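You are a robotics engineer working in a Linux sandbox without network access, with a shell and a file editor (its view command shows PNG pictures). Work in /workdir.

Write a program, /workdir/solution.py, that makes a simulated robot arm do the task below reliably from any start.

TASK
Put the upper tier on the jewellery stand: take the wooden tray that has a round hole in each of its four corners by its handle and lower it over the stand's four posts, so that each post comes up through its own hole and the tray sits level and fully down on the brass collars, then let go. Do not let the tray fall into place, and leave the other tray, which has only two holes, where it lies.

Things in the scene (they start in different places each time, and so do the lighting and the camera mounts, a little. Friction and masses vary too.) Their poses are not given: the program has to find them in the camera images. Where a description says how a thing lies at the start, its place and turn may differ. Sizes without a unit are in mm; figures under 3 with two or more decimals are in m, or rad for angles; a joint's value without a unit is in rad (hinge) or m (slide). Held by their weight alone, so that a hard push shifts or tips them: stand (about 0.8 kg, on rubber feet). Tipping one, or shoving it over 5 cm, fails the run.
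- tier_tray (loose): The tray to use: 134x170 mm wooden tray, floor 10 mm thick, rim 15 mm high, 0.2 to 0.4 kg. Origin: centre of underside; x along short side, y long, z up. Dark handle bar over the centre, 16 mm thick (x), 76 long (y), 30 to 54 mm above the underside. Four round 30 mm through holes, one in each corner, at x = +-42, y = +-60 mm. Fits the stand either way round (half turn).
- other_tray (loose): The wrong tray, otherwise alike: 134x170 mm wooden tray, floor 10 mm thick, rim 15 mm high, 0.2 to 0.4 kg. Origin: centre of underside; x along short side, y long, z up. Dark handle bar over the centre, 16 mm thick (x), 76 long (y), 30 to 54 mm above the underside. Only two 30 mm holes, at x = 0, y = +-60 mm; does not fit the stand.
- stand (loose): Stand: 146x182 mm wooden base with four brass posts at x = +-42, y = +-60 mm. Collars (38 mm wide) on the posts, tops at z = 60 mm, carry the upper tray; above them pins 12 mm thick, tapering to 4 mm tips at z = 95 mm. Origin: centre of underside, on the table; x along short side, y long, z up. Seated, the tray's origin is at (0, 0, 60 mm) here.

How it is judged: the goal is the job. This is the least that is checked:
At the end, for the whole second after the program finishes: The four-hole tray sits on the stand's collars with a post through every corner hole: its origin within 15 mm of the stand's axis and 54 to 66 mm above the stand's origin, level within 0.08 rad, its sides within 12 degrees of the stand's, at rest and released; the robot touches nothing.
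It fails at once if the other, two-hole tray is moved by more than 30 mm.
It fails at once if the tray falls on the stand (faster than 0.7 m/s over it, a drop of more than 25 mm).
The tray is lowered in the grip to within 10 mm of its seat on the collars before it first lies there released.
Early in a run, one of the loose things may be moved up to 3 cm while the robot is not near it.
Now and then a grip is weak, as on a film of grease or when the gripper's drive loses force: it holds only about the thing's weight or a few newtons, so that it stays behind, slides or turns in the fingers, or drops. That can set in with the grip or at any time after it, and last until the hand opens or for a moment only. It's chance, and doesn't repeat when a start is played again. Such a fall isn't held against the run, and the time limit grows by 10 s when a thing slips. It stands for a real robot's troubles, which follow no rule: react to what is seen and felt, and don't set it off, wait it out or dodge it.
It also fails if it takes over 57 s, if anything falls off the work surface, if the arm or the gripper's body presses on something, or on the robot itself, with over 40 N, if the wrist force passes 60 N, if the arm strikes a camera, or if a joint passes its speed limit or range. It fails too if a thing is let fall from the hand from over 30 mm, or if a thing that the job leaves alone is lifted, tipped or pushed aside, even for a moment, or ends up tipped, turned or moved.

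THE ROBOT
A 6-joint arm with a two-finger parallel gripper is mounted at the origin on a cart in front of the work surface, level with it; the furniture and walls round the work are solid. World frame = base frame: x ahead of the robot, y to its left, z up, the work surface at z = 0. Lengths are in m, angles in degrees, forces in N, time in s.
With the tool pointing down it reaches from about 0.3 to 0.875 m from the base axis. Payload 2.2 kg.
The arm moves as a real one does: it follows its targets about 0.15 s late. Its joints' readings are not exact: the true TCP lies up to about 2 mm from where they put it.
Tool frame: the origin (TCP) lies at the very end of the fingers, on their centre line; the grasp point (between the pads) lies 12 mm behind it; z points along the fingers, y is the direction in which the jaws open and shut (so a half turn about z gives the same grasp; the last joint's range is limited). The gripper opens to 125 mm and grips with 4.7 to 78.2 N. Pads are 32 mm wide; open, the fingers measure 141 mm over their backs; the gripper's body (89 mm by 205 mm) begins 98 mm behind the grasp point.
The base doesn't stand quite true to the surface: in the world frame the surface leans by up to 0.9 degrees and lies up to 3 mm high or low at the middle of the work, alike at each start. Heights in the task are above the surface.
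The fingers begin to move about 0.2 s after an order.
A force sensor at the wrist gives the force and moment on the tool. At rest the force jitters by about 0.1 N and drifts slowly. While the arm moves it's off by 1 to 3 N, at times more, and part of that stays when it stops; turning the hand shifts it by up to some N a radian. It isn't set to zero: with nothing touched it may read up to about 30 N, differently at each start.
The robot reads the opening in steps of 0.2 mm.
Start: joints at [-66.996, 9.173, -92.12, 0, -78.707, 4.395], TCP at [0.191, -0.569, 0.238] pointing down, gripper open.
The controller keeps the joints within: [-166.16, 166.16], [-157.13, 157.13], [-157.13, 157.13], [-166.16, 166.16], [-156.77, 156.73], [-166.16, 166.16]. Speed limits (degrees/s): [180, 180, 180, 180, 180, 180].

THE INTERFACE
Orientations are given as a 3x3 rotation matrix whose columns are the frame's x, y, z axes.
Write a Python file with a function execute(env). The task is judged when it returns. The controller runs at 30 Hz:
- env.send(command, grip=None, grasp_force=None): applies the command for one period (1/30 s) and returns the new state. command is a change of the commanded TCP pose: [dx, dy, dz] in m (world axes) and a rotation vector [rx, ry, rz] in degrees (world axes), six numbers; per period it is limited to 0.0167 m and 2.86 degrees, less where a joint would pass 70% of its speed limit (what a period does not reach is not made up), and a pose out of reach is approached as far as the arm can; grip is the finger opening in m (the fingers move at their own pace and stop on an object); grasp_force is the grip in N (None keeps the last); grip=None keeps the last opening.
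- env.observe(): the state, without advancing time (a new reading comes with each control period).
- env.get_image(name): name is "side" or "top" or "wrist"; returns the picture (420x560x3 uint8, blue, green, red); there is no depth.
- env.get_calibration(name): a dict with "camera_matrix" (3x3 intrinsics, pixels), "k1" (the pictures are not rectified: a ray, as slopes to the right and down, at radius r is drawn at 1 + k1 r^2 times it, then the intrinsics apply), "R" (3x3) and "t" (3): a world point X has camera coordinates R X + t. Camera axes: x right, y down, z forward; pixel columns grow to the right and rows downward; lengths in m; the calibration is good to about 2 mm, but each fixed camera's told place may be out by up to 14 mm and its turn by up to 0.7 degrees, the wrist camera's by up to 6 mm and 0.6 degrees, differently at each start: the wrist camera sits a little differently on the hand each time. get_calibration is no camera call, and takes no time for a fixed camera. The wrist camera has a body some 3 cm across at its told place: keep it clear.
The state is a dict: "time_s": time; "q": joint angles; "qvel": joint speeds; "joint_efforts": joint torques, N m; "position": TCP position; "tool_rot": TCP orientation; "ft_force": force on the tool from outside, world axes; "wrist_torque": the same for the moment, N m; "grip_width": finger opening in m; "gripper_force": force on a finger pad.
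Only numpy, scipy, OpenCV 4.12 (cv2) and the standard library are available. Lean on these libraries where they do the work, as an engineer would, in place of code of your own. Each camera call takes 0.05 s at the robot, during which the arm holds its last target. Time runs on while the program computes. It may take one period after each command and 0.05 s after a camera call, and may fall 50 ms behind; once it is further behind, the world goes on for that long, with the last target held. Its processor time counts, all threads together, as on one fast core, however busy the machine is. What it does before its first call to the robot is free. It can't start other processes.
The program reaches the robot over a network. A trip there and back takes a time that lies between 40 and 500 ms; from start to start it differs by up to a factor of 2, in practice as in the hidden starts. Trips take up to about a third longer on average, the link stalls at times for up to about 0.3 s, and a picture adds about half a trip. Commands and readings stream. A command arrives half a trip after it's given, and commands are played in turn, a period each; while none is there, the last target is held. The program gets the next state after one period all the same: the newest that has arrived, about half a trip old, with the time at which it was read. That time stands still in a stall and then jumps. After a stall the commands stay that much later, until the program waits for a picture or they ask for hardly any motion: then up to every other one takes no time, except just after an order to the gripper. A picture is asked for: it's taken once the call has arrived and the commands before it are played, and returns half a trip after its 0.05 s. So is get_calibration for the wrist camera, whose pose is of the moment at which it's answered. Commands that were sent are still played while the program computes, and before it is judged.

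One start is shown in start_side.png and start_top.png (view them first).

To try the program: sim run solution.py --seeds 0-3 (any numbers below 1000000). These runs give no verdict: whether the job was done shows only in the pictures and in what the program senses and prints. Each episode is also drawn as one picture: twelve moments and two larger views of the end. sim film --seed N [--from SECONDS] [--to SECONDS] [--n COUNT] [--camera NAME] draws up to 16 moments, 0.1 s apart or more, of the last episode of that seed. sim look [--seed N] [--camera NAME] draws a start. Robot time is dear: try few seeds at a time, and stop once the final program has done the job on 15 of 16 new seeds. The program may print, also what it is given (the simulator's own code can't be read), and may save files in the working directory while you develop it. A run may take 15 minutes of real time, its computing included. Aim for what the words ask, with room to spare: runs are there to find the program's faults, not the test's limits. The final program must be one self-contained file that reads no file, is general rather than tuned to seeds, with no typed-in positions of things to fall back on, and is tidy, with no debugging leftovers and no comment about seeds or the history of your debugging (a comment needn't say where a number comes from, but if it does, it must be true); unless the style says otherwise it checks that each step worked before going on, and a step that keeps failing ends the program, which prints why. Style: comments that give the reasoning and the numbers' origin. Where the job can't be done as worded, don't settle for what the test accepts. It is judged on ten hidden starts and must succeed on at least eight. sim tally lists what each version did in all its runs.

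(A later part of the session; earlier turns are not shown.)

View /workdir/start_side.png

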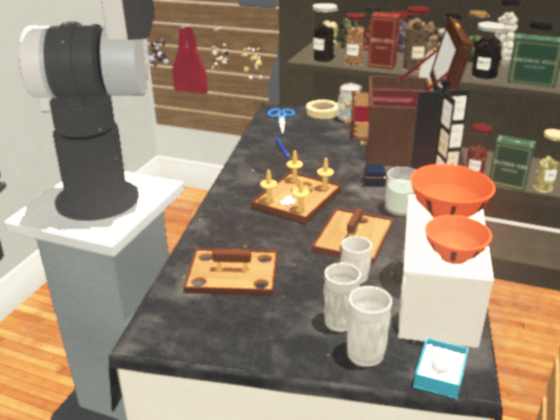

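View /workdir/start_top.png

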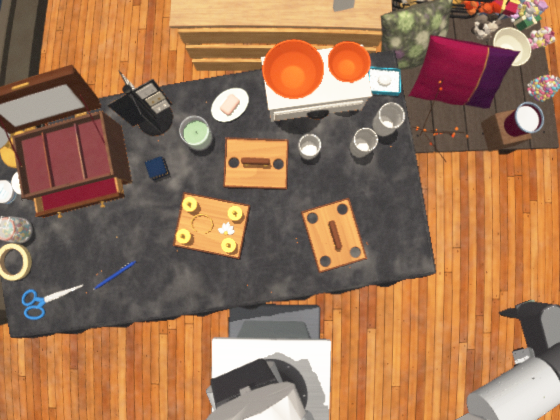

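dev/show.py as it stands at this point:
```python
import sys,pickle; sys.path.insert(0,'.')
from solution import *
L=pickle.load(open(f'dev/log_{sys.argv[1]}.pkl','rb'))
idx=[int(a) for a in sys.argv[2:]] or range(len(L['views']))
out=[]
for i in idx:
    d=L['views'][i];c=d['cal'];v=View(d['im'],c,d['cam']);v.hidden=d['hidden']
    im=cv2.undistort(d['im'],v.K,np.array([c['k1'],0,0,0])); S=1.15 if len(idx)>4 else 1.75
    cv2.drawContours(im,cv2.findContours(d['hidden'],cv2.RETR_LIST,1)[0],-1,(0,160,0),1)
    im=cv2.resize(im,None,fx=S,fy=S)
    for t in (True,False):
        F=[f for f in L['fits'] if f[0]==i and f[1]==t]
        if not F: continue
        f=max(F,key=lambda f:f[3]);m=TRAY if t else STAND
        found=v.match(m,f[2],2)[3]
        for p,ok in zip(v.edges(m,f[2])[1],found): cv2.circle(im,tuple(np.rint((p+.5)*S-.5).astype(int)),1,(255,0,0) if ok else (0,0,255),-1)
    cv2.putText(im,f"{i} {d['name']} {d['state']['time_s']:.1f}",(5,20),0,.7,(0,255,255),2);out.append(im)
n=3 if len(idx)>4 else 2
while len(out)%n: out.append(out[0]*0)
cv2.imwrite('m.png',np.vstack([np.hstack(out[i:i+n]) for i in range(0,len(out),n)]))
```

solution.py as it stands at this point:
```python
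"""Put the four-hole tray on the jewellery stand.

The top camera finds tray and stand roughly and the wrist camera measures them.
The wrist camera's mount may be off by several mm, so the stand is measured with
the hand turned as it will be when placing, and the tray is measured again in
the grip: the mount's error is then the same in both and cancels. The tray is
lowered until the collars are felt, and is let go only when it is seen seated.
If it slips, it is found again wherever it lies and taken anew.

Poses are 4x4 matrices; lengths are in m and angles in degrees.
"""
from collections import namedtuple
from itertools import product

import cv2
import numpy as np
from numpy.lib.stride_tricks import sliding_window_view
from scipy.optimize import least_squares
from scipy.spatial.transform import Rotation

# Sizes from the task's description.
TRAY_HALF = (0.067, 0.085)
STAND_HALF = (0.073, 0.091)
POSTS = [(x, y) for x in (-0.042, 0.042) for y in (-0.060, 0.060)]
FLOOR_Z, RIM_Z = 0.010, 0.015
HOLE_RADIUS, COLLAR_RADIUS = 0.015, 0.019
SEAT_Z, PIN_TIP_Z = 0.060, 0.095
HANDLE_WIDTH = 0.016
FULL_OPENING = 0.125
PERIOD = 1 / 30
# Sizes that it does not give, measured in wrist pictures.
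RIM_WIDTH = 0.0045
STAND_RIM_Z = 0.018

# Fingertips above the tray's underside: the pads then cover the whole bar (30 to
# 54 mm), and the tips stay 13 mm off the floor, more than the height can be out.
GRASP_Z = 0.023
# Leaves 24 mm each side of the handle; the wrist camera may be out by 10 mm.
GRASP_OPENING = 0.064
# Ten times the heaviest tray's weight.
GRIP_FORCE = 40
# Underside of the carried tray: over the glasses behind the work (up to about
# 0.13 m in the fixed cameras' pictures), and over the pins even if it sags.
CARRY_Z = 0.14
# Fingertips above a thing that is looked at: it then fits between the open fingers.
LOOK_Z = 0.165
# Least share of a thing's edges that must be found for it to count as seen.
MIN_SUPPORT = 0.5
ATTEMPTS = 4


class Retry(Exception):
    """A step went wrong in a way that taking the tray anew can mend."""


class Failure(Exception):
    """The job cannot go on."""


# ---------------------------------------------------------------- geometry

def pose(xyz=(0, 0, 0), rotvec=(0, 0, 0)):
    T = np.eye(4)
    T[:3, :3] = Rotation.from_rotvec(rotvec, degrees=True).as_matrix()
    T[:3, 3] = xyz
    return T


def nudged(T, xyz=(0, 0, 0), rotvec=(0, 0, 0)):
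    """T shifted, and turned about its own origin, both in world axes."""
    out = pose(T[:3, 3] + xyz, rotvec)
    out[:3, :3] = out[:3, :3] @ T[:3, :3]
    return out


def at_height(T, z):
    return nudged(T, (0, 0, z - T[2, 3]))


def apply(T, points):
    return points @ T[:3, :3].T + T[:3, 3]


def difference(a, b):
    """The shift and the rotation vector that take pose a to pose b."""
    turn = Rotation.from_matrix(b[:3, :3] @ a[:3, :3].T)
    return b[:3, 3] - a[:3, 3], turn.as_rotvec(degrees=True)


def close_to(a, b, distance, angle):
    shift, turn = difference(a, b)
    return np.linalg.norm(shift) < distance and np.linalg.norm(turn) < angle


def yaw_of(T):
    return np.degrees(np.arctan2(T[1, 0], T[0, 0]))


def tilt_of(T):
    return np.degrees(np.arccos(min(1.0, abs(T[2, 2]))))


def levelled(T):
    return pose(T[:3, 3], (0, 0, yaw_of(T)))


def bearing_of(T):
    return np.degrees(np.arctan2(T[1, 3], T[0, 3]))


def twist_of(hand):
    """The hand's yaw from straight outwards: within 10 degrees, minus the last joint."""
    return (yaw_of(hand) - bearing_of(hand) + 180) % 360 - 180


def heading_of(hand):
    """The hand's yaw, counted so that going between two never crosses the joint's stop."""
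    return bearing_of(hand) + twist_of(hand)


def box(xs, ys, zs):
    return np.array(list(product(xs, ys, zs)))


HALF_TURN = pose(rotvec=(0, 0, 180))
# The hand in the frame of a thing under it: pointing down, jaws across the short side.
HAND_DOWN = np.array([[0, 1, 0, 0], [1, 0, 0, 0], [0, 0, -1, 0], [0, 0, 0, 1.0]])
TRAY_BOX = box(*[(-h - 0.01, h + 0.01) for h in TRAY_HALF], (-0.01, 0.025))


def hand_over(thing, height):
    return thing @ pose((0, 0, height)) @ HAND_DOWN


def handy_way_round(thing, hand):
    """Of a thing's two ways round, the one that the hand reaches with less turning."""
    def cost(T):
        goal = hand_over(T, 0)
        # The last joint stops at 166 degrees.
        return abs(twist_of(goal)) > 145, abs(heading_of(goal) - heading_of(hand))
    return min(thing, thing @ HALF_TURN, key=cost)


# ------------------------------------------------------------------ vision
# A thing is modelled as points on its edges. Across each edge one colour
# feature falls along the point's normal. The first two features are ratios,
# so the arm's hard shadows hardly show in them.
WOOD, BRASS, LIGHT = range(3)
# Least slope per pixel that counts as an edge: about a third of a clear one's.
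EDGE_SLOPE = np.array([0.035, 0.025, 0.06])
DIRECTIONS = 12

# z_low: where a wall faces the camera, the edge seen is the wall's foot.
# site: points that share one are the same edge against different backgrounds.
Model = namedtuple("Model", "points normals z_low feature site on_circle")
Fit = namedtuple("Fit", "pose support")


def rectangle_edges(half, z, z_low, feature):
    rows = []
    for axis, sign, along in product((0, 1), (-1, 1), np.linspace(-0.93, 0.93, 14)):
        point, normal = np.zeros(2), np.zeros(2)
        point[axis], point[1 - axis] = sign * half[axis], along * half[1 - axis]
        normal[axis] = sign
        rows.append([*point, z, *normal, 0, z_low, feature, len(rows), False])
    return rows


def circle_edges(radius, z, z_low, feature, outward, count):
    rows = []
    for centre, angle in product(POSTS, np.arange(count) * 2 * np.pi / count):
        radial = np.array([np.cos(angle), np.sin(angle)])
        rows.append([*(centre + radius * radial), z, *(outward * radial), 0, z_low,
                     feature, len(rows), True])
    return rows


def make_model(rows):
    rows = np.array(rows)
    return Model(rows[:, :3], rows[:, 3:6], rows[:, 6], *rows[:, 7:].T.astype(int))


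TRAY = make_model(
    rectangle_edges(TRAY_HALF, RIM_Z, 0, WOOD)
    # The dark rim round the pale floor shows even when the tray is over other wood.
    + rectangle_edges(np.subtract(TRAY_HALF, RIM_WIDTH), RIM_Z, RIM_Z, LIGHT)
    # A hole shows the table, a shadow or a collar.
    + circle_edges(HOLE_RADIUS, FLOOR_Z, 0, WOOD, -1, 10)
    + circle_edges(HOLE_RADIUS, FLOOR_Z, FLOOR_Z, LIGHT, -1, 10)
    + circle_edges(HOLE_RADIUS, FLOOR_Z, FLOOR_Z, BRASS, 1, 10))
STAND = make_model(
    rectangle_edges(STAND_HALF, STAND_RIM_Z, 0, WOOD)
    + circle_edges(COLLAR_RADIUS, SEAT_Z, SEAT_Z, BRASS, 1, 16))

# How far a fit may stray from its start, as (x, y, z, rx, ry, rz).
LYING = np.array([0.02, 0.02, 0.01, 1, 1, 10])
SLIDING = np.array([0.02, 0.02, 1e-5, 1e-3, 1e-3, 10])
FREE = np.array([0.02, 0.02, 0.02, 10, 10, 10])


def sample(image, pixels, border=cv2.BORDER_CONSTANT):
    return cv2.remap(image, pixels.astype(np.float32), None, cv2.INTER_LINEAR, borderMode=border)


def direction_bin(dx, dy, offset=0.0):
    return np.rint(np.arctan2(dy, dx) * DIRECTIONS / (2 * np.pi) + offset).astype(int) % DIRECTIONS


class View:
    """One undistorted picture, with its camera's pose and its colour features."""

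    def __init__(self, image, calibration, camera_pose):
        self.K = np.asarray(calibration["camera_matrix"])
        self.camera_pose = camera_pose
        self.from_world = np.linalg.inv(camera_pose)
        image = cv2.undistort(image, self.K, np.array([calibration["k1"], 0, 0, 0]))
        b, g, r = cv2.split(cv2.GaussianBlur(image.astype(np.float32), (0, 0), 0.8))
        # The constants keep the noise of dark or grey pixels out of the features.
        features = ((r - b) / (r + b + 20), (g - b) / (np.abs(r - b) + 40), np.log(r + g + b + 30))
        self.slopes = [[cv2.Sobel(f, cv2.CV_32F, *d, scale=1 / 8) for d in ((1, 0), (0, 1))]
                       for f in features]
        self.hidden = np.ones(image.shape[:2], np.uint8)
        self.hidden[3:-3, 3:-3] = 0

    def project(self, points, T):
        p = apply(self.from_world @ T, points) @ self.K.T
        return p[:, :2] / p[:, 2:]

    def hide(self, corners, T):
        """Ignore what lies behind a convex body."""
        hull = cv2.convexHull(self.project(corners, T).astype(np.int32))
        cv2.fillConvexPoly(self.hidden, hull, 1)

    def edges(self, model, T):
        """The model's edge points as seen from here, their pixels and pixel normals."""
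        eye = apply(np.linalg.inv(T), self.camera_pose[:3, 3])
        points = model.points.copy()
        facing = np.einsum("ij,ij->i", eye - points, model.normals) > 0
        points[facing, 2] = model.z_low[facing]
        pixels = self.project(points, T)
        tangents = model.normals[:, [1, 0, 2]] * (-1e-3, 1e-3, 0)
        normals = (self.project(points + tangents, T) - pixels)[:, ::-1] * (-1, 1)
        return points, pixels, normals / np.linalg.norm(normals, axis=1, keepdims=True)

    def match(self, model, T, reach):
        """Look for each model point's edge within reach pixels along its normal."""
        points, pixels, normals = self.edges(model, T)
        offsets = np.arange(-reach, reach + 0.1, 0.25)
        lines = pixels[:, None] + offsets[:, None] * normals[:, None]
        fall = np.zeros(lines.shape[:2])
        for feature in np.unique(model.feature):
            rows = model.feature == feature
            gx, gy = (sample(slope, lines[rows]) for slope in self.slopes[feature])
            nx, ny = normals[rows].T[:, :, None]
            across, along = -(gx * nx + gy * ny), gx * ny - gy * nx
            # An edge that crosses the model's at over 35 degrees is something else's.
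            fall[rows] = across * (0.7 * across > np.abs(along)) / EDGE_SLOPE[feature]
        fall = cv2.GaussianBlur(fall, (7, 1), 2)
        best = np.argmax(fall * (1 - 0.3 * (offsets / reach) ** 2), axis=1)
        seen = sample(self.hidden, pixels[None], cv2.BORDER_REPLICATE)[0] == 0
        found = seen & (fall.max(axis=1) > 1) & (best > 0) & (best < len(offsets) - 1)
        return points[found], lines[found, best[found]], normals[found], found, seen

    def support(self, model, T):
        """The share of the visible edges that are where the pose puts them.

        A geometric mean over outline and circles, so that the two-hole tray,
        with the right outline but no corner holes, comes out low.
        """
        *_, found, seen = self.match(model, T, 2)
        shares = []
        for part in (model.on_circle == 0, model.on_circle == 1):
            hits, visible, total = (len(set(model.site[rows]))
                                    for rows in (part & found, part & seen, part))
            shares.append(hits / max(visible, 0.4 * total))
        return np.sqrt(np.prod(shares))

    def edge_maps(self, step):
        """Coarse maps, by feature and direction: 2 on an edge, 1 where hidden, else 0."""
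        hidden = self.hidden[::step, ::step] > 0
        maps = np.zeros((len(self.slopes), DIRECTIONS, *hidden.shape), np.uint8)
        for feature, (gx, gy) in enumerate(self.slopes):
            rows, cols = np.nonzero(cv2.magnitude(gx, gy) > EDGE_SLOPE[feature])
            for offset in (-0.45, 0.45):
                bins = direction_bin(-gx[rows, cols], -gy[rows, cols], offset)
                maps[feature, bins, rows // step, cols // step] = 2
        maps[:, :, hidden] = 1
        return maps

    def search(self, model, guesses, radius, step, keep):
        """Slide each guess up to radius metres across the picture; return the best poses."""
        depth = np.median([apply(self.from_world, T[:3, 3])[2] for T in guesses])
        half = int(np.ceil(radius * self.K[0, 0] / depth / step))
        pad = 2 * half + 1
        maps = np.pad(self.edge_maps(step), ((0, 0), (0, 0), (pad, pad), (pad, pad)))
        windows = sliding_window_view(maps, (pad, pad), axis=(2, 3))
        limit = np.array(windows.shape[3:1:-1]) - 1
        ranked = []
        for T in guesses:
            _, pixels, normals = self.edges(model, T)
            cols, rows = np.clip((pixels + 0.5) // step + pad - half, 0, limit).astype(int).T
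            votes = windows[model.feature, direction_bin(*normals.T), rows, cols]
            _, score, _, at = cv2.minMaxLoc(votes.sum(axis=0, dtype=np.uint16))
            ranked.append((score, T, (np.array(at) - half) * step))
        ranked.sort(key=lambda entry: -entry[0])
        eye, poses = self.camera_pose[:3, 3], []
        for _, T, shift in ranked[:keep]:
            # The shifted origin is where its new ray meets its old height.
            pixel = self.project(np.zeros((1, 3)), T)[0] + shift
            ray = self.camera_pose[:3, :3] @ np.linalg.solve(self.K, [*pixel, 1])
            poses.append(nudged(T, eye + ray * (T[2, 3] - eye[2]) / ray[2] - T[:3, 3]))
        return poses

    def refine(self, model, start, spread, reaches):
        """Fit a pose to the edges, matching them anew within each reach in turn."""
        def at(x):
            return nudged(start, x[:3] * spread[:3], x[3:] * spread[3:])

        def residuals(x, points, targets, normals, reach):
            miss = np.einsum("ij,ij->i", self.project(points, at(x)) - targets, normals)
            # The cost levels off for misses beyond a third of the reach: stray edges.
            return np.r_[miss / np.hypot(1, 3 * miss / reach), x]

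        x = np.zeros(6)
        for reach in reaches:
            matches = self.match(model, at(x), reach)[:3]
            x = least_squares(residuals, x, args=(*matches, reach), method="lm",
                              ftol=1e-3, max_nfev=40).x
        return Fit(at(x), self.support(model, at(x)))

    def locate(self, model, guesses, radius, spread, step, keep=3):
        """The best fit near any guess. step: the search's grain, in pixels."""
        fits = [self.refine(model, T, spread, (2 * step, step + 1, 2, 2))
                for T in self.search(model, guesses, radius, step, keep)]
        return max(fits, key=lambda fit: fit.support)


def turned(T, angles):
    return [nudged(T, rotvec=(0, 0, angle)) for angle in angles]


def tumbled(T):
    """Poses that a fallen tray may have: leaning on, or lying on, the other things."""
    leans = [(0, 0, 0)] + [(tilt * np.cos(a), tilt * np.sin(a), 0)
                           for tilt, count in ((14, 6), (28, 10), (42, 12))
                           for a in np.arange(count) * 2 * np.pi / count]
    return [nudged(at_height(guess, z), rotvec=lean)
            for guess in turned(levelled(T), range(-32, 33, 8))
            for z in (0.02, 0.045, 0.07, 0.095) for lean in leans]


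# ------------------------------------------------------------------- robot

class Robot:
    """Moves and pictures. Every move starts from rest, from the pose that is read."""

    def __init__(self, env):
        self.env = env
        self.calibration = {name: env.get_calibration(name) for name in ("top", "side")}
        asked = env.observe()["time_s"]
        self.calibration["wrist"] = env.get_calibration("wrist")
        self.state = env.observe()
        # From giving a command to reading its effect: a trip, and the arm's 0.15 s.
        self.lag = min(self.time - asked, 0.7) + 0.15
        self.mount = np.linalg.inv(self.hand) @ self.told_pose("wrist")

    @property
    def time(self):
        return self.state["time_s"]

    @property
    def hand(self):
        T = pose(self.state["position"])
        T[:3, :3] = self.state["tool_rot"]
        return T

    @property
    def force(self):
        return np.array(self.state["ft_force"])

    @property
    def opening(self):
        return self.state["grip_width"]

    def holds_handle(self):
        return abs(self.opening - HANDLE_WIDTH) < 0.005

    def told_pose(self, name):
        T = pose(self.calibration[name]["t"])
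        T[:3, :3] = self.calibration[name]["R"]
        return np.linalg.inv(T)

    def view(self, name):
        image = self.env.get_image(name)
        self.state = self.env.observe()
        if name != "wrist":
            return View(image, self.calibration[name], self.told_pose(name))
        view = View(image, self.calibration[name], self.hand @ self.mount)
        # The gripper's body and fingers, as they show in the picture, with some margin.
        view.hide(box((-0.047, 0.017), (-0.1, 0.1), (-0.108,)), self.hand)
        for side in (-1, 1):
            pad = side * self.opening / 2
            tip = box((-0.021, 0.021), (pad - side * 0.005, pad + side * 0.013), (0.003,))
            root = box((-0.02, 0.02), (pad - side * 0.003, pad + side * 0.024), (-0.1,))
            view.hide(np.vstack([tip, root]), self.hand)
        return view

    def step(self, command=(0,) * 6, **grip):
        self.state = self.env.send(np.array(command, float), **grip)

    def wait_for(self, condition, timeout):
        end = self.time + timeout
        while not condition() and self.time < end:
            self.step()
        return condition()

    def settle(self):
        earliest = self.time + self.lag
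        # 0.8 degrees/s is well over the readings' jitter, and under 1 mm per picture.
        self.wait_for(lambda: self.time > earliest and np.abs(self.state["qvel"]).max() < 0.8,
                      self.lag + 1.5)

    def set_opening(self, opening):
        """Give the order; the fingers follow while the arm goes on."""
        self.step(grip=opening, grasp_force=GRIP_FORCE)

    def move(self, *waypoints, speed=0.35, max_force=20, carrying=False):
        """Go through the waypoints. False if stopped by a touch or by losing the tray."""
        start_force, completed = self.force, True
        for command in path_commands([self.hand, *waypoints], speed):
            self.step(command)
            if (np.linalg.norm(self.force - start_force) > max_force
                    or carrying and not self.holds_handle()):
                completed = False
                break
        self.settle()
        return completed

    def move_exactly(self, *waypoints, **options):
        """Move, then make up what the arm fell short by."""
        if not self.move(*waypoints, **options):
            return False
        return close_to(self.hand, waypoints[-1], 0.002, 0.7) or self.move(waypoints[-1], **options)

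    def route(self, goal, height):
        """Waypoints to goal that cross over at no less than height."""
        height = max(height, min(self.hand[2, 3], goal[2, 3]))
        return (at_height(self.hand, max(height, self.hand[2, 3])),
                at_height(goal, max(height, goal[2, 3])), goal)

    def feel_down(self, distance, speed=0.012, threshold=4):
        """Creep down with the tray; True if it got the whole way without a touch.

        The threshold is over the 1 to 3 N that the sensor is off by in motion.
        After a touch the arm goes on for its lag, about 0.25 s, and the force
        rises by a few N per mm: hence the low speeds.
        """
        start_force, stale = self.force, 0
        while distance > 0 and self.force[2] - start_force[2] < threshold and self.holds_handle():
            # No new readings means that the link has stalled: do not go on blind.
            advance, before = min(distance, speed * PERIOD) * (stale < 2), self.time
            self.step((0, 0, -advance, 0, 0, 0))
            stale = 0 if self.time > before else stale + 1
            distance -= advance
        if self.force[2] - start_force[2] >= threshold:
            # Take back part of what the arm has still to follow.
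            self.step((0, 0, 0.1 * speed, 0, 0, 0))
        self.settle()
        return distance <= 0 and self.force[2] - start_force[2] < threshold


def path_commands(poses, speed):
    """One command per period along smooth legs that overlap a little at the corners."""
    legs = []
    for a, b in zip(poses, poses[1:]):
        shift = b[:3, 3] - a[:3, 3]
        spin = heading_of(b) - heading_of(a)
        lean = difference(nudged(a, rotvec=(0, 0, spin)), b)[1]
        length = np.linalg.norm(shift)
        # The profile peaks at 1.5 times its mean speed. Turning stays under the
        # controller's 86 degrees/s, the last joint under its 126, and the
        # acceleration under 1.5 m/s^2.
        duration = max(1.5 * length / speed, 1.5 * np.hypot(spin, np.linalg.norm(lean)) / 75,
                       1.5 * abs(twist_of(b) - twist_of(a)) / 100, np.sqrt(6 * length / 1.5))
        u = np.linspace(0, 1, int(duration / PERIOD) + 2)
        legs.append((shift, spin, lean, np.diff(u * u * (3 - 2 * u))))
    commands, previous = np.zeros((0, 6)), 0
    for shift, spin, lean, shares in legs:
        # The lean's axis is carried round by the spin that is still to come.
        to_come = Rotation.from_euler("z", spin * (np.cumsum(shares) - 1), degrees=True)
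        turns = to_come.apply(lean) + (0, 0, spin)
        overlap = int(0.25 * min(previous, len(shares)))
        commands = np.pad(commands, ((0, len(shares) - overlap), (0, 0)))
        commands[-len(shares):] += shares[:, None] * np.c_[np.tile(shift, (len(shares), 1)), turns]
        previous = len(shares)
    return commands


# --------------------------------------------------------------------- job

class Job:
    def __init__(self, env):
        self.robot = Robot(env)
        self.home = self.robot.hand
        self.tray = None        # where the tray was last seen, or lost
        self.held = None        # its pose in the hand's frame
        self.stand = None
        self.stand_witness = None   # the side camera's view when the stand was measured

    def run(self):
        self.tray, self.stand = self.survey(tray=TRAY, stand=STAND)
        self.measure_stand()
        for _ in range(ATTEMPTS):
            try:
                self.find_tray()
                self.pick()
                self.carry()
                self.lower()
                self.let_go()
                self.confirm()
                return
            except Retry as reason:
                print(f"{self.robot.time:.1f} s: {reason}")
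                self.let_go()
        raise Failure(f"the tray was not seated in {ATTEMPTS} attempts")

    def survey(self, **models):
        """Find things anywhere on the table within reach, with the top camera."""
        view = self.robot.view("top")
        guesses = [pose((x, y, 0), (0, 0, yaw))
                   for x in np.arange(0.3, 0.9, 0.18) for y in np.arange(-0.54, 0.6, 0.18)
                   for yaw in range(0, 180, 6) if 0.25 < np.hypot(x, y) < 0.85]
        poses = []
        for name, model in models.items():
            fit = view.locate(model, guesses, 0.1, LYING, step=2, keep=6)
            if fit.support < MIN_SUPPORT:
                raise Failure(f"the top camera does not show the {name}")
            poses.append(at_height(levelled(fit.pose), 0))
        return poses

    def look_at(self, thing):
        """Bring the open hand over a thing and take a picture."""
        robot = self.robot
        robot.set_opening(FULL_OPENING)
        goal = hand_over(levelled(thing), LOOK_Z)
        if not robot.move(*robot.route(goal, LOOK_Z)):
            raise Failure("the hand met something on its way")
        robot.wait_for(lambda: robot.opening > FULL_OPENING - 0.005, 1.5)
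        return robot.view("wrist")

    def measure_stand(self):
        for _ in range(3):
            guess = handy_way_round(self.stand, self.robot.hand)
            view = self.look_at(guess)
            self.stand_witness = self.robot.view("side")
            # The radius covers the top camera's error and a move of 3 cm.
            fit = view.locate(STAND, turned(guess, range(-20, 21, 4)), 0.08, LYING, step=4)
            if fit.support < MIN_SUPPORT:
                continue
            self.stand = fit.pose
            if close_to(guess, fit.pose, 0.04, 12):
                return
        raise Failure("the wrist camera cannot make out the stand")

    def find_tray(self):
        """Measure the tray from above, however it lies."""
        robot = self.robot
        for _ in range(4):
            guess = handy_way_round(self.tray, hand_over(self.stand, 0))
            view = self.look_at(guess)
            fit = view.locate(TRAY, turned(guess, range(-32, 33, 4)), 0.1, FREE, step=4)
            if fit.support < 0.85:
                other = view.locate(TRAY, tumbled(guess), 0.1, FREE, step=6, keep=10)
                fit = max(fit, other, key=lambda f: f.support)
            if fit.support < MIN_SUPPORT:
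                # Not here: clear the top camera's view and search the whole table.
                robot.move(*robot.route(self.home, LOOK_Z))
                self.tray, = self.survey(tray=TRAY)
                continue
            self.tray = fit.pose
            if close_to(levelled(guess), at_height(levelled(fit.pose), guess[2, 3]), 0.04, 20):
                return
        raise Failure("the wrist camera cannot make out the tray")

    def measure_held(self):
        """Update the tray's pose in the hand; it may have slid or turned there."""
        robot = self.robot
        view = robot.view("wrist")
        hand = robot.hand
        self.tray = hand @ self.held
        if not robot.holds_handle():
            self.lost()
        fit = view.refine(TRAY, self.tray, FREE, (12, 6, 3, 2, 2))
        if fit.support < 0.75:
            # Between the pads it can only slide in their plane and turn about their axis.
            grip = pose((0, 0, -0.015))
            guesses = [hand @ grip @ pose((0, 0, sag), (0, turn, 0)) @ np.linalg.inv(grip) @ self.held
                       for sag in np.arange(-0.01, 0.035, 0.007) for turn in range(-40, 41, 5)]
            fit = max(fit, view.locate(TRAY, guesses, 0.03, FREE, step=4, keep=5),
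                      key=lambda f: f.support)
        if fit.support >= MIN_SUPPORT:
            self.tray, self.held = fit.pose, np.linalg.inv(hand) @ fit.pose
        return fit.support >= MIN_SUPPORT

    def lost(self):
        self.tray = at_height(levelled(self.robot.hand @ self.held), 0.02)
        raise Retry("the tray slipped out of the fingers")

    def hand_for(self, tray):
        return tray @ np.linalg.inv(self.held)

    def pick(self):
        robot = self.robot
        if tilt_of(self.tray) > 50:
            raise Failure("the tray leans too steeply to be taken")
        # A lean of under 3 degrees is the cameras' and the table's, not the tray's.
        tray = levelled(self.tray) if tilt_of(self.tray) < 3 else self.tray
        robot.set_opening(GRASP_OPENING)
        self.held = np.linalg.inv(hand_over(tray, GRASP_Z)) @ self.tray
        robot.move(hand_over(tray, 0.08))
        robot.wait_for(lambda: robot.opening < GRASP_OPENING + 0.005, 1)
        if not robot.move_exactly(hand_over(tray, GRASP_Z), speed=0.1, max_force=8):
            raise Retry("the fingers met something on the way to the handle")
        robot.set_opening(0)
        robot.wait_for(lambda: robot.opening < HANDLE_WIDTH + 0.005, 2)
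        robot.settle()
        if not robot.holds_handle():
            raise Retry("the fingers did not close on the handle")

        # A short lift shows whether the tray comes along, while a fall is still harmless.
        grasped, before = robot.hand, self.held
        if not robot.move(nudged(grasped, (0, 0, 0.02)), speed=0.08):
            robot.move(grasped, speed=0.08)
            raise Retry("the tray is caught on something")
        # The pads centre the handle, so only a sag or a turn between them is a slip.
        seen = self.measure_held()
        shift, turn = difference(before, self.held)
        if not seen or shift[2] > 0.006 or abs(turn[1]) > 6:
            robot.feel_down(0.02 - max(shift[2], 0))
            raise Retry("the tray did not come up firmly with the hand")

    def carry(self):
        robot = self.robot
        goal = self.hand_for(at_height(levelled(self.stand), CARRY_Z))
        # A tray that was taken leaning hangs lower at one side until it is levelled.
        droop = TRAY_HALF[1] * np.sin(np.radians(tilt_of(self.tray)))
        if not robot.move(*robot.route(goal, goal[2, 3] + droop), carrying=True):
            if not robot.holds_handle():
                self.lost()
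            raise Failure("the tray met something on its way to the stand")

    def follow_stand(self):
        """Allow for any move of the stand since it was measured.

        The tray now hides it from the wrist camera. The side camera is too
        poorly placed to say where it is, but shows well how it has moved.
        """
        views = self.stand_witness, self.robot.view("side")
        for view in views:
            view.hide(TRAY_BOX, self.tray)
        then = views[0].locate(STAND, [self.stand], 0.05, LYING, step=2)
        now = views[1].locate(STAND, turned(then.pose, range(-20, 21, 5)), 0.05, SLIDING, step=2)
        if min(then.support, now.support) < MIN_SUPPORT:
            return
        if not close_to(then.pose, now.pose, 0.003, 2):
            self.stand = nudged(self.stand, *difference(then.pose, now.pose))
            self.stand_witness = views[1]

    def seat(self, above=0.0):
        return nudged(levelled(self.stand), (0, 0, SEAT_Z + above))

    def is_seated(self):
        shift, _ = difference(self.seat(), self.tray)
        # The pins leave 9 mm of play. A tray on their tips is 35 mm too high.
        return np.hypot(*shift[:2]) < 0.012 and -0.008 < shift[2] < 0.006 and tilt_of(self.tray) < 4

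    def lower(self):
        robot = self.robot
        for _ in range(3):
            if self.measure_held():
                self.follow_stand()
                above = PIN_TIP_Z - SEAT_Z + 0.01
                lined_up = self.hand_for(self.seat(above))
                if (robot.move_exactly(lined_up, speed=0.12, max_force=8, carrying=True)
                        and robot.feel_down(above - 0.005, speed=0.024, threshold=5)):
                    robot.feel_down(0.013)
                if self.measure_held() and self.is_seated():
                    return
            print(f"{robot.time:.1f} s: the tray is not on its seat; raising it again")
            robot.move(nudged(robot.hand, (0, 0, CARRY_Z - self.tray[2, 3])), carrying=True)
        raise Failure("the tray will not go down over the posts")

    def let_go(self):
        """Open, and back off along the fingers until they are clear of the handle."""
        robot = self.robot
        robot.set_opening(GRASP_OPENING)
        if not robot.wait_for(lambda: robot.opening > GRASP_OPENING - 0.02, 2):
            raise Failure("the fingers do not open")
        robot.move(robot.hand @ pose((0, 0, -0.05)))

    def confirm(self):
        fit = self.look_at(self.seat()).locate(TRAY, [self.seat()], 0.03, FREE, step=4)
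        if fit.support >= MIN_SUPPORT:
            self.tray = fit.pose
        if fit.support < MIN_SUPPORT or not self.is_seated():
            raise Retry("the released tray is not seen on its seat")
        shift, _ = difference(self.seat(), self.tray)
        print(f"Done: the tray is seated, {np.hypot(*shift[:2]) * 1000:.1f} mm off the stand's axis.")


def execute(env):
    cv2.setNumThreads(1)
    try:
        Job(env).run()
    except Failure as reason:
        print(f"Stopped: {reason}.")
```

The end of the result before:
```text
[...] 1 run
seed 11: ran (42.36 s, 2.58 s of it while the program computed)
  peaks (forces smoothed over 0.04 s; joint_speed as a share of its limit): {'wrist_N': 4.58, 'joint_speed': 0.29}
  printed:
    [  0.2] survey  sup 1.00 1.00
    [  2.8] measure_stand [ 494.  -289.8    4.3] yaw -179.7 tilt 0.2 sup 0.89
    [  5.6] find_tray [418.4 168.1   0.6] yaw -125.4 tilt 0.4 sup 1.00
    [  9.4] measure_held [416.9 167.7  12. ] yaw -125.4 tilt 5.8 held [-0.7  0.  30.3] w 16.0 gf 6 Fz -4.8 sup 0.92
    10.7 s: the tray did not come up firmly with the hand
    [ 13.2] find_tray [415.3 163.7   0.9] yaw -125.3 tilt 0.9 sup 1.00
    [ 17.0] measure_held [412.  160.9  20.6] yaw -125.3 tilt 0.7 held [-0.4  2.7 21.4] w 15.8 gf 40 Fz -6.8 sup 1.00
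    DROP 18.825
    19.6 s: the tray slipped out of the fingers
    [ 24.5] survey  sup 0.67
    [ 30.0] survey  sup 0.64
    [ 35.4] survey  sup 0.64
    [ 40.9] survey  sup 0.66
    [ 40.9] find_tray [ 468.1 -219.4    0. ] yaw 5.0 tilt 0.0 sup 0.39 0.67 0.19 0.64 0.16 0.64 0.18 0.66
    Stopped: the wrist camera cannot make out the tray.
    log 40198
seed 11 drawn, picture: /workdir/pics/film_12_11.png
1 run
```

```bash
cd /workdir; python3 dev/show.py 40198 4 6 7 8 9 10; cat > dev/tr.py <<'E'
import sys,pickle,numpy as np
np.set_printoptions(precision=2,suppress=True,linewidth=170)
L=pickle.load(open(f'dev/log_{sys.argv[1]}.pkl','rb'))
for s in L['states'][::2]:
    t=s['time_s']
    if float(sys.argv[2])<t<float(sys.argv[3]): print(f"{t:.2f} z {s['position'][2]*1000:.1f} cmd {s['cmd'][2]*1000:.2f} F {s['ft_force']} M {s['wrist_torque']} w {s['grip_width']*1000:.1f} gf {s['gripper_force']:.1f}")
E
python3 dev/tr.py 40198 8 9.6; echo; python3 dev/tr.py 12838 8.2 9.6
```

View /workdir/m.png

```text
8.05 z 23.0 cmd 0.00 F [-4.73  3.59 -4.28] M [0.03 0.02 0.03] w 64.0 gf 0.0
8.12 z 23.0 cmd 0.00 F [-4.37  3.81 -3.99] M [ 0.04 -0.01  0.03] w 63.6 gf 0.0
8.19 z 22.7 cmd 0.00 F [-4.76  3.62 -4.36] M [0.03 0.04 0.01] w 52.8 gf 0.0
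8.26 z 22.6 cmd 0.00 F [-4.68  3.66 -4.34] M [0.02 0.02 0.03] w 36.2 gf 0.0
8.32 z 22.7 cmd 0.00 F [-3.06  4.69 -4.84] M [ 0.19 -0.14  0.04] w 18.3 gf 0.2
8.39 z 22.7 cmd 0.00 F [-5.09  2.83 -2.37] M [-0.08  0.05  0.02] w 15.8 gf 40.0
8.46 z 22.7 cmd 0.00 F [-5.21  3.51 -2.29] M [0.07 0.07 0.03] w 15.8 gf 40.0
8.53 z 22.7 cmd 0.00 F [-5.21  3.59 -2.29] M [0.06 0.1  0.03] w 15.8 gf 40.0
8.59 z 22.6 cmd 1.09 F [-4.88  3.66 -3.57] M [ 0.06 -0.01  0.03] w 16.0 gf 7.8
8.66 z 22.6 cmd 2.06 F [-4.55  3.74 -3.83] M [ 0.04 -0.04  0.05] w 16.0 gf 6.1
8.72 z 22.6 cmd 2.48 F [-4.05  4.06 -5.27] M [ 0.12 -0.17  0.03] w 16.0 gf 6.0
8.78 z 23.4 cmd 2.34 F [-4.5   4.01 -4.99] M [ 0.13 -0.09  0.03] w 16.0 gf 6.0
8.86 z 26.7 cmd 1.64 F [-4.1   3.38 -4.95] M [ 0.14 -0.03  0.02] w 16.0 gf 6.0
8.93 z 31.4 cmd 0.39 F [-5.37  2.35 -4.13] M [-0.03  0.08  0.  ] w 16.2 gf 6.0
8.99 z 36.4 cmd 0.00 F [-4.71  3.01 -4.5 ] M [0.05 0.04 0.02] w 16.2 gf 6.0
9.06 z 40.2 cmd 0.00 F [-4.78  3.18 -3.67] M [0.03 0.02 0.03] w 16.0 gf 6.0
9.12 z 41.9 cmd 0.00 F [-4.88  3.09 -4.26] M [ 0.08 -0.01  0.02] w 16.0 gf 6.0
9.19 z 42.2 cmd 0.00 F [-4.16  3.86 -4.46] M [ 0.17 -0.09  0.03] w 16.0 gf 6.0
9.26 z 42.3 cmd 0.00 F [-4.18  3.94 -4.64] M [ 0.12 -0.11  0.03] w 16.0 gf 6.0
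9.46 z 42.3 cmd -0.40 F [-4.45  4.09 -4.67] M [ 0.17 -0.06  0.01] w 16.0 gf 6.0
9.53 z 42.3 cmd -0.40 F [-4.52  3.99 -4.81] M [ 0.17 -0.03  0.02] w 16.0 gf 6.0
9.59 z 42.3 cmd -0.40 F [-4.61  4.12 -4.68] M [ 0.18 -0.04  0.02] w 16.0 gf 6.0

8.22 z 27.0 cmd 0.00 F [-0.72  0.52  6.43] M [ 0.11 -0.03  0.01] w 64.0 gf 0.0
8.29 z 27.1 cmd 0.00 F [-0.63  0.59  6.59] M [ 0.12 -0.04  0.02] w 64.0 gf 0.0
8.36 z 27.0 cmd 0.00 F [-0.39  0.94  6.28] M [ 0.12 -0.06  0.02] w 64.0 gf 0.0
8.43 z 26.7 cmd 0.00 F [-0.71  1.02  6.17] M [ 0.12 -0.03  0.01] w 54.6 gf 0.0
8.48 z 26.6 cmd 0.00 F [-0.74  0.79  6.3 ] M [ 0.11 -0.04  0.02] w 40.6 gf 0.0
8.56 z 26.6 cmd 0.00 F [-0.78  0.87  6.47] M [ 0.12 -0.05  0.03] w 20.7 gf 0.0
8.62 z 26.6 cmd 0.00 F [-0.71  1.07  6.54] M [ 0.15 -0.14 -0.  ] w 15.8 gf 40.0
8.69 z 26.6 cmd 0.00 F [-0.56  0.71  6.41] M [ 0.13 -0.18 -0.  ] w 15.8 gf 40.0
8.75 z 26.6 cmd 0.00 F [-0.94  1.17  6.8 ] M [ 0.21 -0.13  0.  ] w 15.8 gf 40.0
8.82 z 26.6 cmd 0.39 F [-0.65  1.07  6.01] M [ 0.18 -0.12  0.03] w 16.0 gf 10.7
8.89 z 26.5 cmd 1.64 F [-0.36  0.98  5.82] M [ 0.17 -0.16  0.02] w 16.0 gf 7.1
8.96 z 26.5 cmd 2.34 F [-0.35  0.96  6.07] M [ 0.17 -0.17  0.02] w 16.0 gf 6.9
9.03 z 26.7 cmd 2.48 F [0.7  1.44 4.65] M [ 0.24 -0.32  0.02] w 16.0 gf 6.9
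9.09 z 28.6 cmd 2.06 F [-0.39  0.65  5.75] M [ 0.16 -0.23  0.02] w 16.2 gf 6.9
9.16 z 32.3 cmd 1.09 F [-0.88  0.07  5.05] M [ 0.15 -0.19  0.02] w 16.2 gf 6.9
9.22 z 36.7 cmd 0.00 F [-1.36  0.57  4.94] M [ 0.09 -0.04  0.01] w 16.2 gf 6.9
9.29 z 42.0 cmd 0.00 F [-0.65  0.81  6.51] M [ 0.1  -0.02  0.02] w 16.0 gf 6.9
9.36 z 45.1 cmd 0.00 F [-0.61  1.44  6.9 ] M [ 0.12 -0.02  0.01] w 16.0 gf 6.9
9.43 z 46.1 cmd 0.00 F [-0.57  1.1   5.55] M [ 0.16 -0.12  0.02] w 16.0 gf 6.9
```

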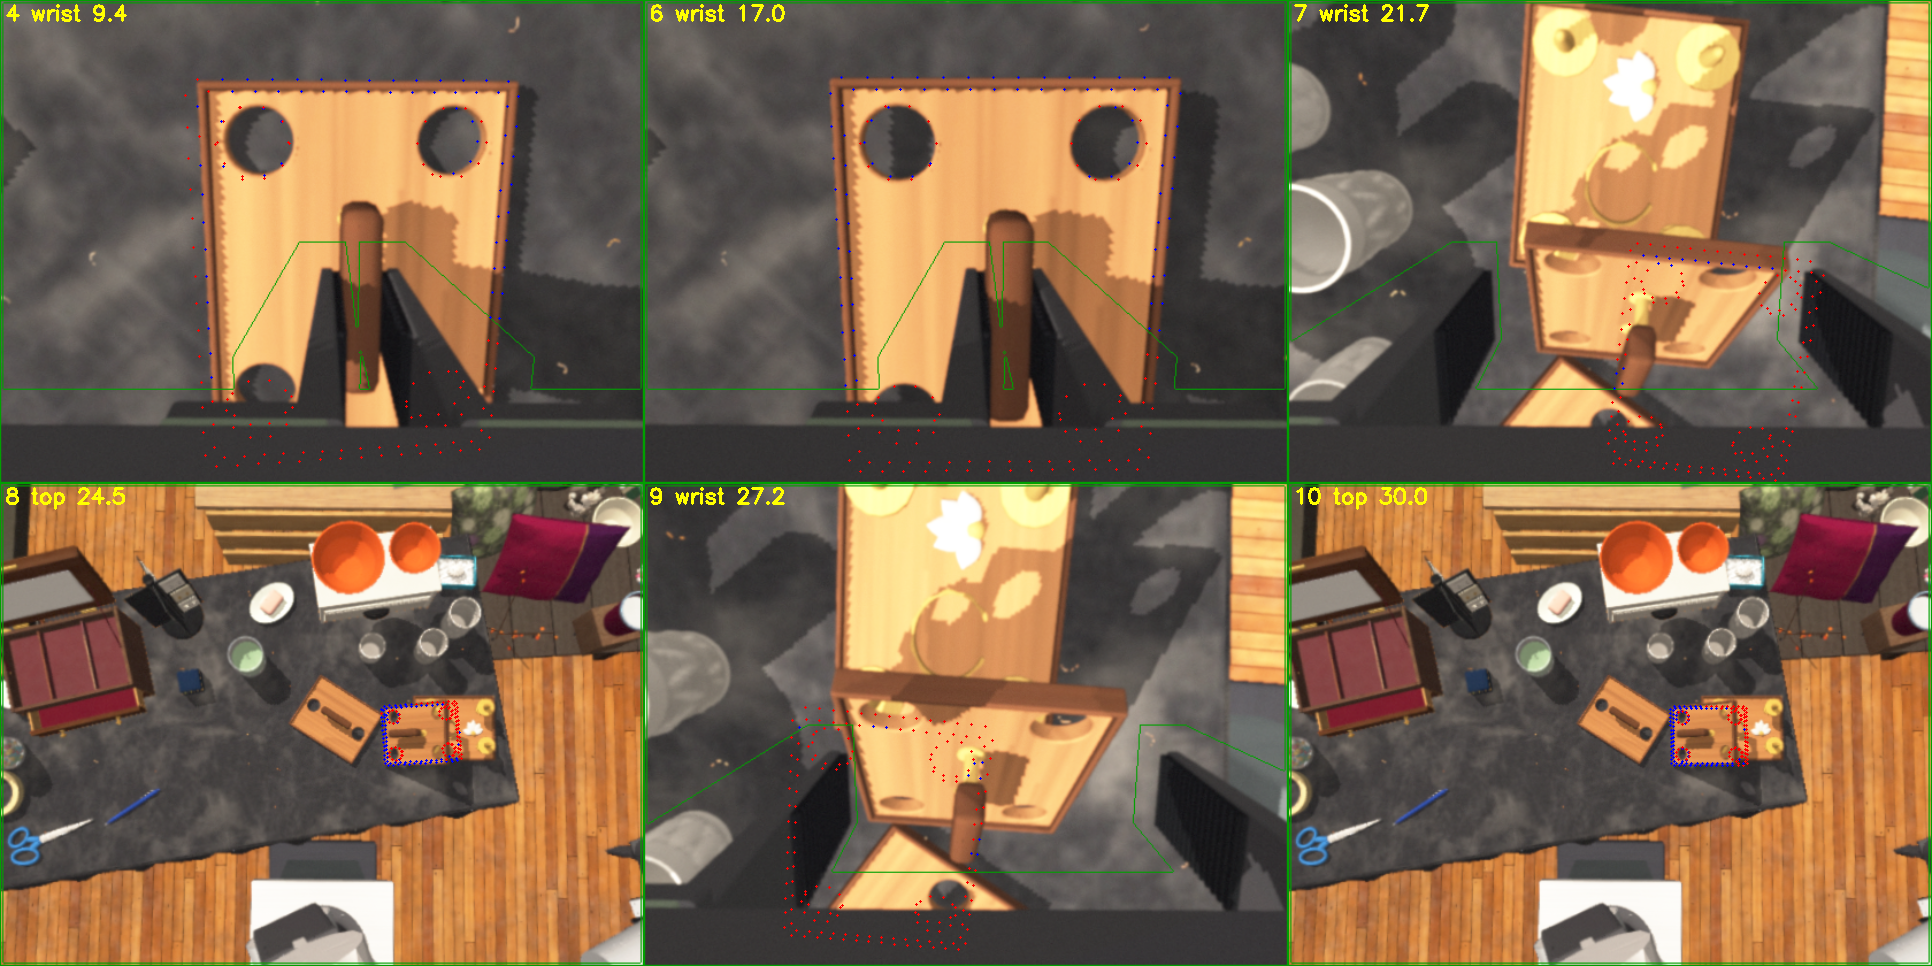

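```bash
cd /workdir; python3 - <<'E'
s=open('solution.py').read()
def rep(a,b):
    global s
    assert s.count(a)==1,a
    s=s.replace(a,b)
rep('''    """Poses that a fallen tray may have: leaning on, or lying on, the other things."""''','''    """Poses round T that a fallen tray may have, lying or leaning on the other things."""''')
rep("""            for guess in turned(levelled(T), range(-32, 33, 8))
            for z in (0.02, 0.045, 0.07, 0.095) for lean in leans]""","""            for guess in turned(T, range(-32, 33, 8))
            for z in (0.01, 0.04, 0.065, 0.09) for lean in leans]""")
rep('''    return [nudged(T, rotvec=(0, 0, angle)) for angle in angles]''','''    return [T @ pose(rotvec=(0, 0, angle)) for angle in angles]''')
rep('''def bearing_of(T):''','''def steadied(T):
    """A lean of under 3 degrees is the camera's and the table's error, not the thing's."""
    return levelled(T) if tilt_of(T) < 3 else T


def bearing_of(T):''')
rep('''        """Bring the open hand over a thing and take a picture."""''','''        """Bring the open hand squarely over a thing and take a picture."""''')
rep("goal = hand_over(levelled(thing), LOOK_Z)","goal = hand_over(steadied(thing), LOOK_Z)")
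rep("""                self.tray, = self.survey(tray=TRAY)
                continue
            self.tray = fit.pose
            if close_to(levelled(guess), at_height(levelled(fit.pose), guess[2, 3]), 0.04, 20):
                return
""","""                self.tray = self.fallen_at(*self.survey(tray=TRAY))
                continue
            self.tray = fit.pose
            if close_to(guess, fit.pose, 0.045, 20):
                return
""")
a=s.index("        fit = view.refine(TRAY, self.tray, FREE, (12");b=s.index("        if fit.support >= MIN_SUPPORT:\n            self.tray, self.held")
s=s[:a]+'''        # Between the pads it can only slide in their plane and turn about their axis.
        guesses = [hand @ pose((0, 0, sag - 0.015), (0, turn, 0)) @ pose((0, 0, 0.015)) @ self.held
                   for sag in np.arange(-0.012, 0.031, 0.006) for turn in range(-36, 37, 6)]
        fit = view.locate(TRAY, guesses, 0.03, FREE, step=3, keep=4)
'''+s[b:]
rep('''    def lost(self):
        self.tray = at_height(levelled(self.robot.hand @ self.held), 0.02)
''','''    def fallen_at(self, T):
        """How a tray that fell at T most likely lies: near the posts, it leans off them."""
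        dx, dy, _ = difference(self.stand, T)[0]
        distance = np.hypot(dx, dy)
        if distance > 0.16:
            return at_height(levelled(T), 0.01)
        lean = np.array([-dy, dx, 0]) * (30 / distance if distance > 0.025 else 0)
        return nudged(at_height(levelled(T), SEAT_Z), rotvec=lean)

    def lost(self):
        self.tray = self.fallen_at(self.robot.hand @ self.held)
''')
rep("""        if tilt_of(self.tray) > 50:
            raise Failure("the tray leans too steeply to be taken")
        # A lean of under 3 degrees is the cameras' and the table's, not the tray's.
        tray = levelled(self.tray) if tilt_of(self.tray) < 3 else self.tray
""","""        tray = steadied(self.tray)
""")
rep("""            self.tray = fit.pose
            if close_to(guess, fit.pose, 0.045, 20):""","""            self.tray = fit.pose
            if tilt_of(self.tray) > 62:
                raise Failure("the tray leans too steeply for the hand to clear the table")
            if close_to(guess, fit.pose, 0.045, 20):""")
rep("""        if not seen or shift[2] > 0.006 or abs(turn[1]) > 6:""","""        weak = robot.state["gripper_force"] < GRIP_FORCE / 2
        if weak or not seen or shift[2] > 0.006 or abs(turn[1]) > 6:""")
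open('solution.py','w').write(s)
E
cat > dev/t5.py <<'E'
import sys,pickle,time,glob; sys.path.insert(0,'.')
from solution import *
np.set_printoptions(precision=1,suppress=True,linewidth=170)
def V(L,i):
    d=L['views'][i];v=View(d['im'],d['cal'],d['cam']);v.hidden=d['hidden'];h=pose(d['state']['position']);h[:3,:3]=d['state']['tool_rot'];return v,h
L=pickle.load(open('dev/log_40198.pkl','rb'))
j=Job.__new__(Job);j.stand=pose((.494,-.29,.004),(0,0,180))
for i in (7,9):
    v,h=V(L,i);g=j.fallen_at(h@np.linalg.inv(HAND_DOWN));t=time.time()
    f=v.locate(TRAY,tumbled(g),.1,FREE,step=6,keep=10);print(g[:3,3]*1e3,f.pose[:3,3]*1e3,yaw_of(f.pose),tilt_of(f.pose),f.support,time.time()-t)
held=np.linalg.inv(hand_over(np.eye(4),GRASP_Z))
for fn in sorted(glob.glob('dev/log_*')):
  L=pickle.load(open(fn,'rb'))
  for i,d in enumerate(L['views']):
    if d['name']=='wrist' and .011<d['state']['grip_width']<.02:
        v,hand=V(L,i);t=time.time()
        G=[hand @ pose((0, 0, sag - 0.015), (0, turn, 0)) @ pose((0, 0, 0.015)) @ held for sag in np.arange(-0.012, 0.031, 0.006) for turn in range(-36, 37, 6)]
        F=[v.refine(TRAY,T,FREE,(6,4,2,2)) for T in v.search(TRAY,G,.03,3,4)]
        print(fn[-9:-4],i,*[f"{difference(held,np.linalg.inv(hand)@f.pose)[0]*1e3}{difference(held,np.linalg.inv(hand)@f.pose)[1]} {f.support:.2f} |" for f in F[:3]])
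E
python3 dev/t5.py
```

```text
[ 485.8 -242.4   60. ] [ 567.2 -107.9   10. ] -140.41647368721678 43.00402253092884 0.0 1.2777862548828125
[ 467.5 -221.4   60. ] [553.3 -96.    6.8] -157.64687266955988 45.610972016907674 0.18298126367784998 1.266343355178833
12838 4 [-0.2 -1.6 18.9][0.2 0.1 0.2] 1.00 | [-0.2 -1.6 18.9][0.2 0.  0.2] 1.00 | [-0.2 -1.6 19. ][0.1 0.2 0.2] 1.00 |
12838 6 [-1.2 -1.6 -1. ][-0.1 -0.2  0.1] 1.00 | [-1.2 -1.6 -1.1][-0.  -0.3  0.1] 1.00 | [-1.2 -1.6 -0.9][ 0.  -0.   0.1] 1.00 |
12838 9 [ 0.1 -1.6  0.1][0.9 0.3 0.2] 1.00 | [ 0.1 -1.6  0.1][1.  0.3 0.2] 1.00 | [ 0.1 -1.5  0.1][0.9 0.2 0.2] 1.00 |
12838 10 [ 0.1 -1.5  0.1][0.6 0.  0.2] 0.97 | [ 0.1 -1.5  0.2][0.6 0.1 0.2] 0.97 | [ 0.1 -1.5  0.2][0.5 0.1 0.2] 0.97 |
12838 12 [ 0.2 -1.9  0.1][0.7 0.  0.2] 0.97 | [ 0.2 -1.9  0. ][1.  0.  0.2] 0.97 | [ 0.2 -1.9  0.1][0.7 0.  0.2] 0.97 |
17445 4 [ 1.   0.5 -0.9][ 0.2  0.3 -0.3] 0.99 | [ 1.   0.5 -0.8][ 0.2  0.4 -0.3] 0.99 | [ 1.   0.5 -0.8][ 0.3  0.4 -0.3] 0.99 |
17445 5 [1.1 0.3 0.1][-0.4  0.9 -0.2] 0.93 | [1.2 0.3 0.3][-0.7  1.  -0.2] 0.93 | [1.2 0.3 0.1][-0.5  1.  -0.2] 0.93 |
17445 7 [ 1.2  0.4 -0.8][ 0.1  0.2 -0.4] 0.99 | [ 1.3  0.4 -0.8][ 0.1  0.3 -0.4] 0.99 | [ 1.2  0.4 -0.8][ 0.1  0.3 -0.4] 0.99 |
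18608 4 [ 1.5  0.1 -0.3][-0.8  0.4 -0.1] 1.00 | [ 1.5  0.1 -0.4][-0.7  0.5 -0. ] 1.00 | [ 1.5  0.1 -0.3][-0.6  0.7 -0. ] 1.00 |
18608 5 [ 1.5  0.2 -0.2][ 1.1  0.6 -0.1] 0.97 | [1.6 0.2 0.1][ 0.3  1.  -0.1] 0.97 | [1.5 0.2 0. ][ 0.4  1.  -0.1] 0.97 |
18608 7 [ 1.8 -0.2  0.3][ 1.2  0.5 -0.1] 1.00 | [ 1.9 -0.1 -0.2][0.6 1.3 0. ] 1.00 | [ 1.8 -0.2  0.3][ 1.2  0.5 -0.1] 1.00 |
34929 4 [-0.9 -4.3  0.1][ 0.5 -0.3 -0.2] 1.00 | [-0.9 -4.3  0.1][ 0.4 -0.3 -0.2] 1.00 | [-0.9 -4.3 -0. ][ 0.4 -0.4 -0.2] 1.00 |
34929 5 [-0.9 -4.2  0.1][ 0.3 -0.  -0.2] 0.95 | [-0.9 -4.2  0.1][ 0.5  0.1 -0.2] 0.95 | [-1.  -4.2 -0.1][ 0.5 -0.2 -0.2] 0.95 |
34929 9 [ 0.2 -4.  -0.5][ 0.3 -0.  -0.3] 1.00 | [ 0.2 -4.  -0.4][ 0.3  0.  -0.3] 1.00 | [ 0.2 -4.  -0.5][ 0.2 -0.  -0.3] 1.00 |
34929 10 [-0.2 -4.1 -0.1][ 0.5  0.2 -0.2] 0.95 | [-0.1 -4.1  0. ][ 0.4  0.3 -0.2] 0.95 | [-0.1 -4.1  0. ][ 0.4  0.3 -0.2] 0.95 |
34929 12 [ 0.2 -4.4 -0.8][ 1.2  0.2 -0.3] 1.00 | [ 0.2 -4.3 -0.9][ 1.2  0.1 -0.3] 1.00 | [ 0.2 -4.3 -0.9][ 1.4  0.2 -0.3] 1.00 |
40198 4 [-0.3  2.4 18.9][-1.1  0.1  0. ] 1.00 | [-0.3  2.5 18.8][-1.   0.1  0. ] 1.00 | [-0.4  2.5 18.7][-1. -0.  0.] 1.00 |
40198 6 [-0.4  2.7 -1.5][ 0.7  0.3 -0.1] 1.00 | [-0.4  2.7 -1.5][ 0.8  0.4 -0.1] 1.00 | [-0.4  2.7 -1.6][ 0.8  0.3 -0.1] 1.00 |
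57702 4 [-1.5  2.7 -1.1][-0.3  0.3 -0.1] 1.00 | [-1.5  2.7 -1.2][-0.2  0.4 -0. ] 1.00 | [-1.5  2.7 -1.2][-0.2  0.4 -0.1] 1.00 |
57702 6 [-15.5   3.5   3.1][-1.3  0.9 -0.3] 0.96 | [-15.5   3.5   3. ][-1.   0.8 -0.3] 0.96 | [-15.5   3.4   3.5][-1.7  1.4 -0.2] 0.96 |
57702 7 [-15.2   3.3   3.4][-3.7  0.9  0.1] 0.95 | [-15.2   3.3   3.4][-4.   0.7  0.1] 0.95 | [-15.2   3.2   3.4][-4.   0.8  0.1] 0.97 |
57702 9 [-14.9   4.1   3.3][-1.4  1.8 -0.1] 1.00 | [-14.9   4.1   3.3][-1.2  1.8 -0.1] 1.00 | [-9.1  4.1  3. ][-0.2  0.7  0. ] 0.67 |
60980 4 [-0.2  1.8 -0.5][ 0.1  0.3 -0.2] 1.00 | [-0.1  1.8 -0.3][ 0.   0.5 -0.2] 1.00 | [-0.1  1.8 -0.4][ 0.2  0.4 -0.2] 1.00 |
60980 5 [-0.   1.7  0.1][ 0.2  0.7 -0.1] 1.00 | [0.  1.7 0.1][ 0.1  0.8 -0.1] 1.00 | [0.  1.7 0. ][ 0.6  0.9 -0.2] 1.00 |
60980 7 [ 0.6  1.4 -0.1][ 1.2  1.3 -0.2] 1.00 | [ 0.6  1.4 -0.1][ 1.2  1.4 -0.2] 1.00 | [ 0.6  1.5 -0.3][ 1.1  1.1 -0.2] 1.00 |
84008 4 [0.1 1.8 1.8][-0.8  1.9  0.2] 0.99 | [0.2 1.8 1.9][-0.6  2.   0.2] 0.99 | [0.1 1.8 1.8][-0.9  1.8  0.2] 0.99 |
84008 5 [3.8 1.8 4.8][-0.1  5.5  0.2] 0.92 | [3.8 1.8 4.8][-0.1  5.5  0.2] 0.92 | [3.8 1.8 4.8][-0.2  5.5  0.2] 0.92 |
84008 7 [3.4 1.6 3.5][0.6 5.9 0.2] 0.93 | [3.3 1.6 3.4][0.7 5.8 0.2] 0.93 | [3.4 1.6 3.5][0.8 5.9 0.2] 0.93 |
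97494 4 [ 1.6 -1.1 -0.5][-0.   0.4 -0.3] 1.00 | [ 1.6 -1.1 -0.5][-0.1  0.4 -0.3] 1.00 | [ 1.6 -1.1 -0.5][-0.   0.4 -0.3] 1.00 |
97494 5 [ 1.9 -1.1  0.2][-0.8  1.2 -0.2] 0.98 | [ 1.9 -1.1  0.1][-0.7  1.3 -0.2] 0.98 | [ 1.9 -1.1  0. ][-0.7  1.3 -0.2] 1.00 |
97494 7 [ 2.  -0.9 -0.6][-0.6  0.9 -0.3] 1.00 | [ 2.  -0.9 -0.7][-0.6  0.9 -0.3] 1.00 | [ 2.  -0.9 -0.7][-0.7  0.9 -0.3] 1.00 |
```

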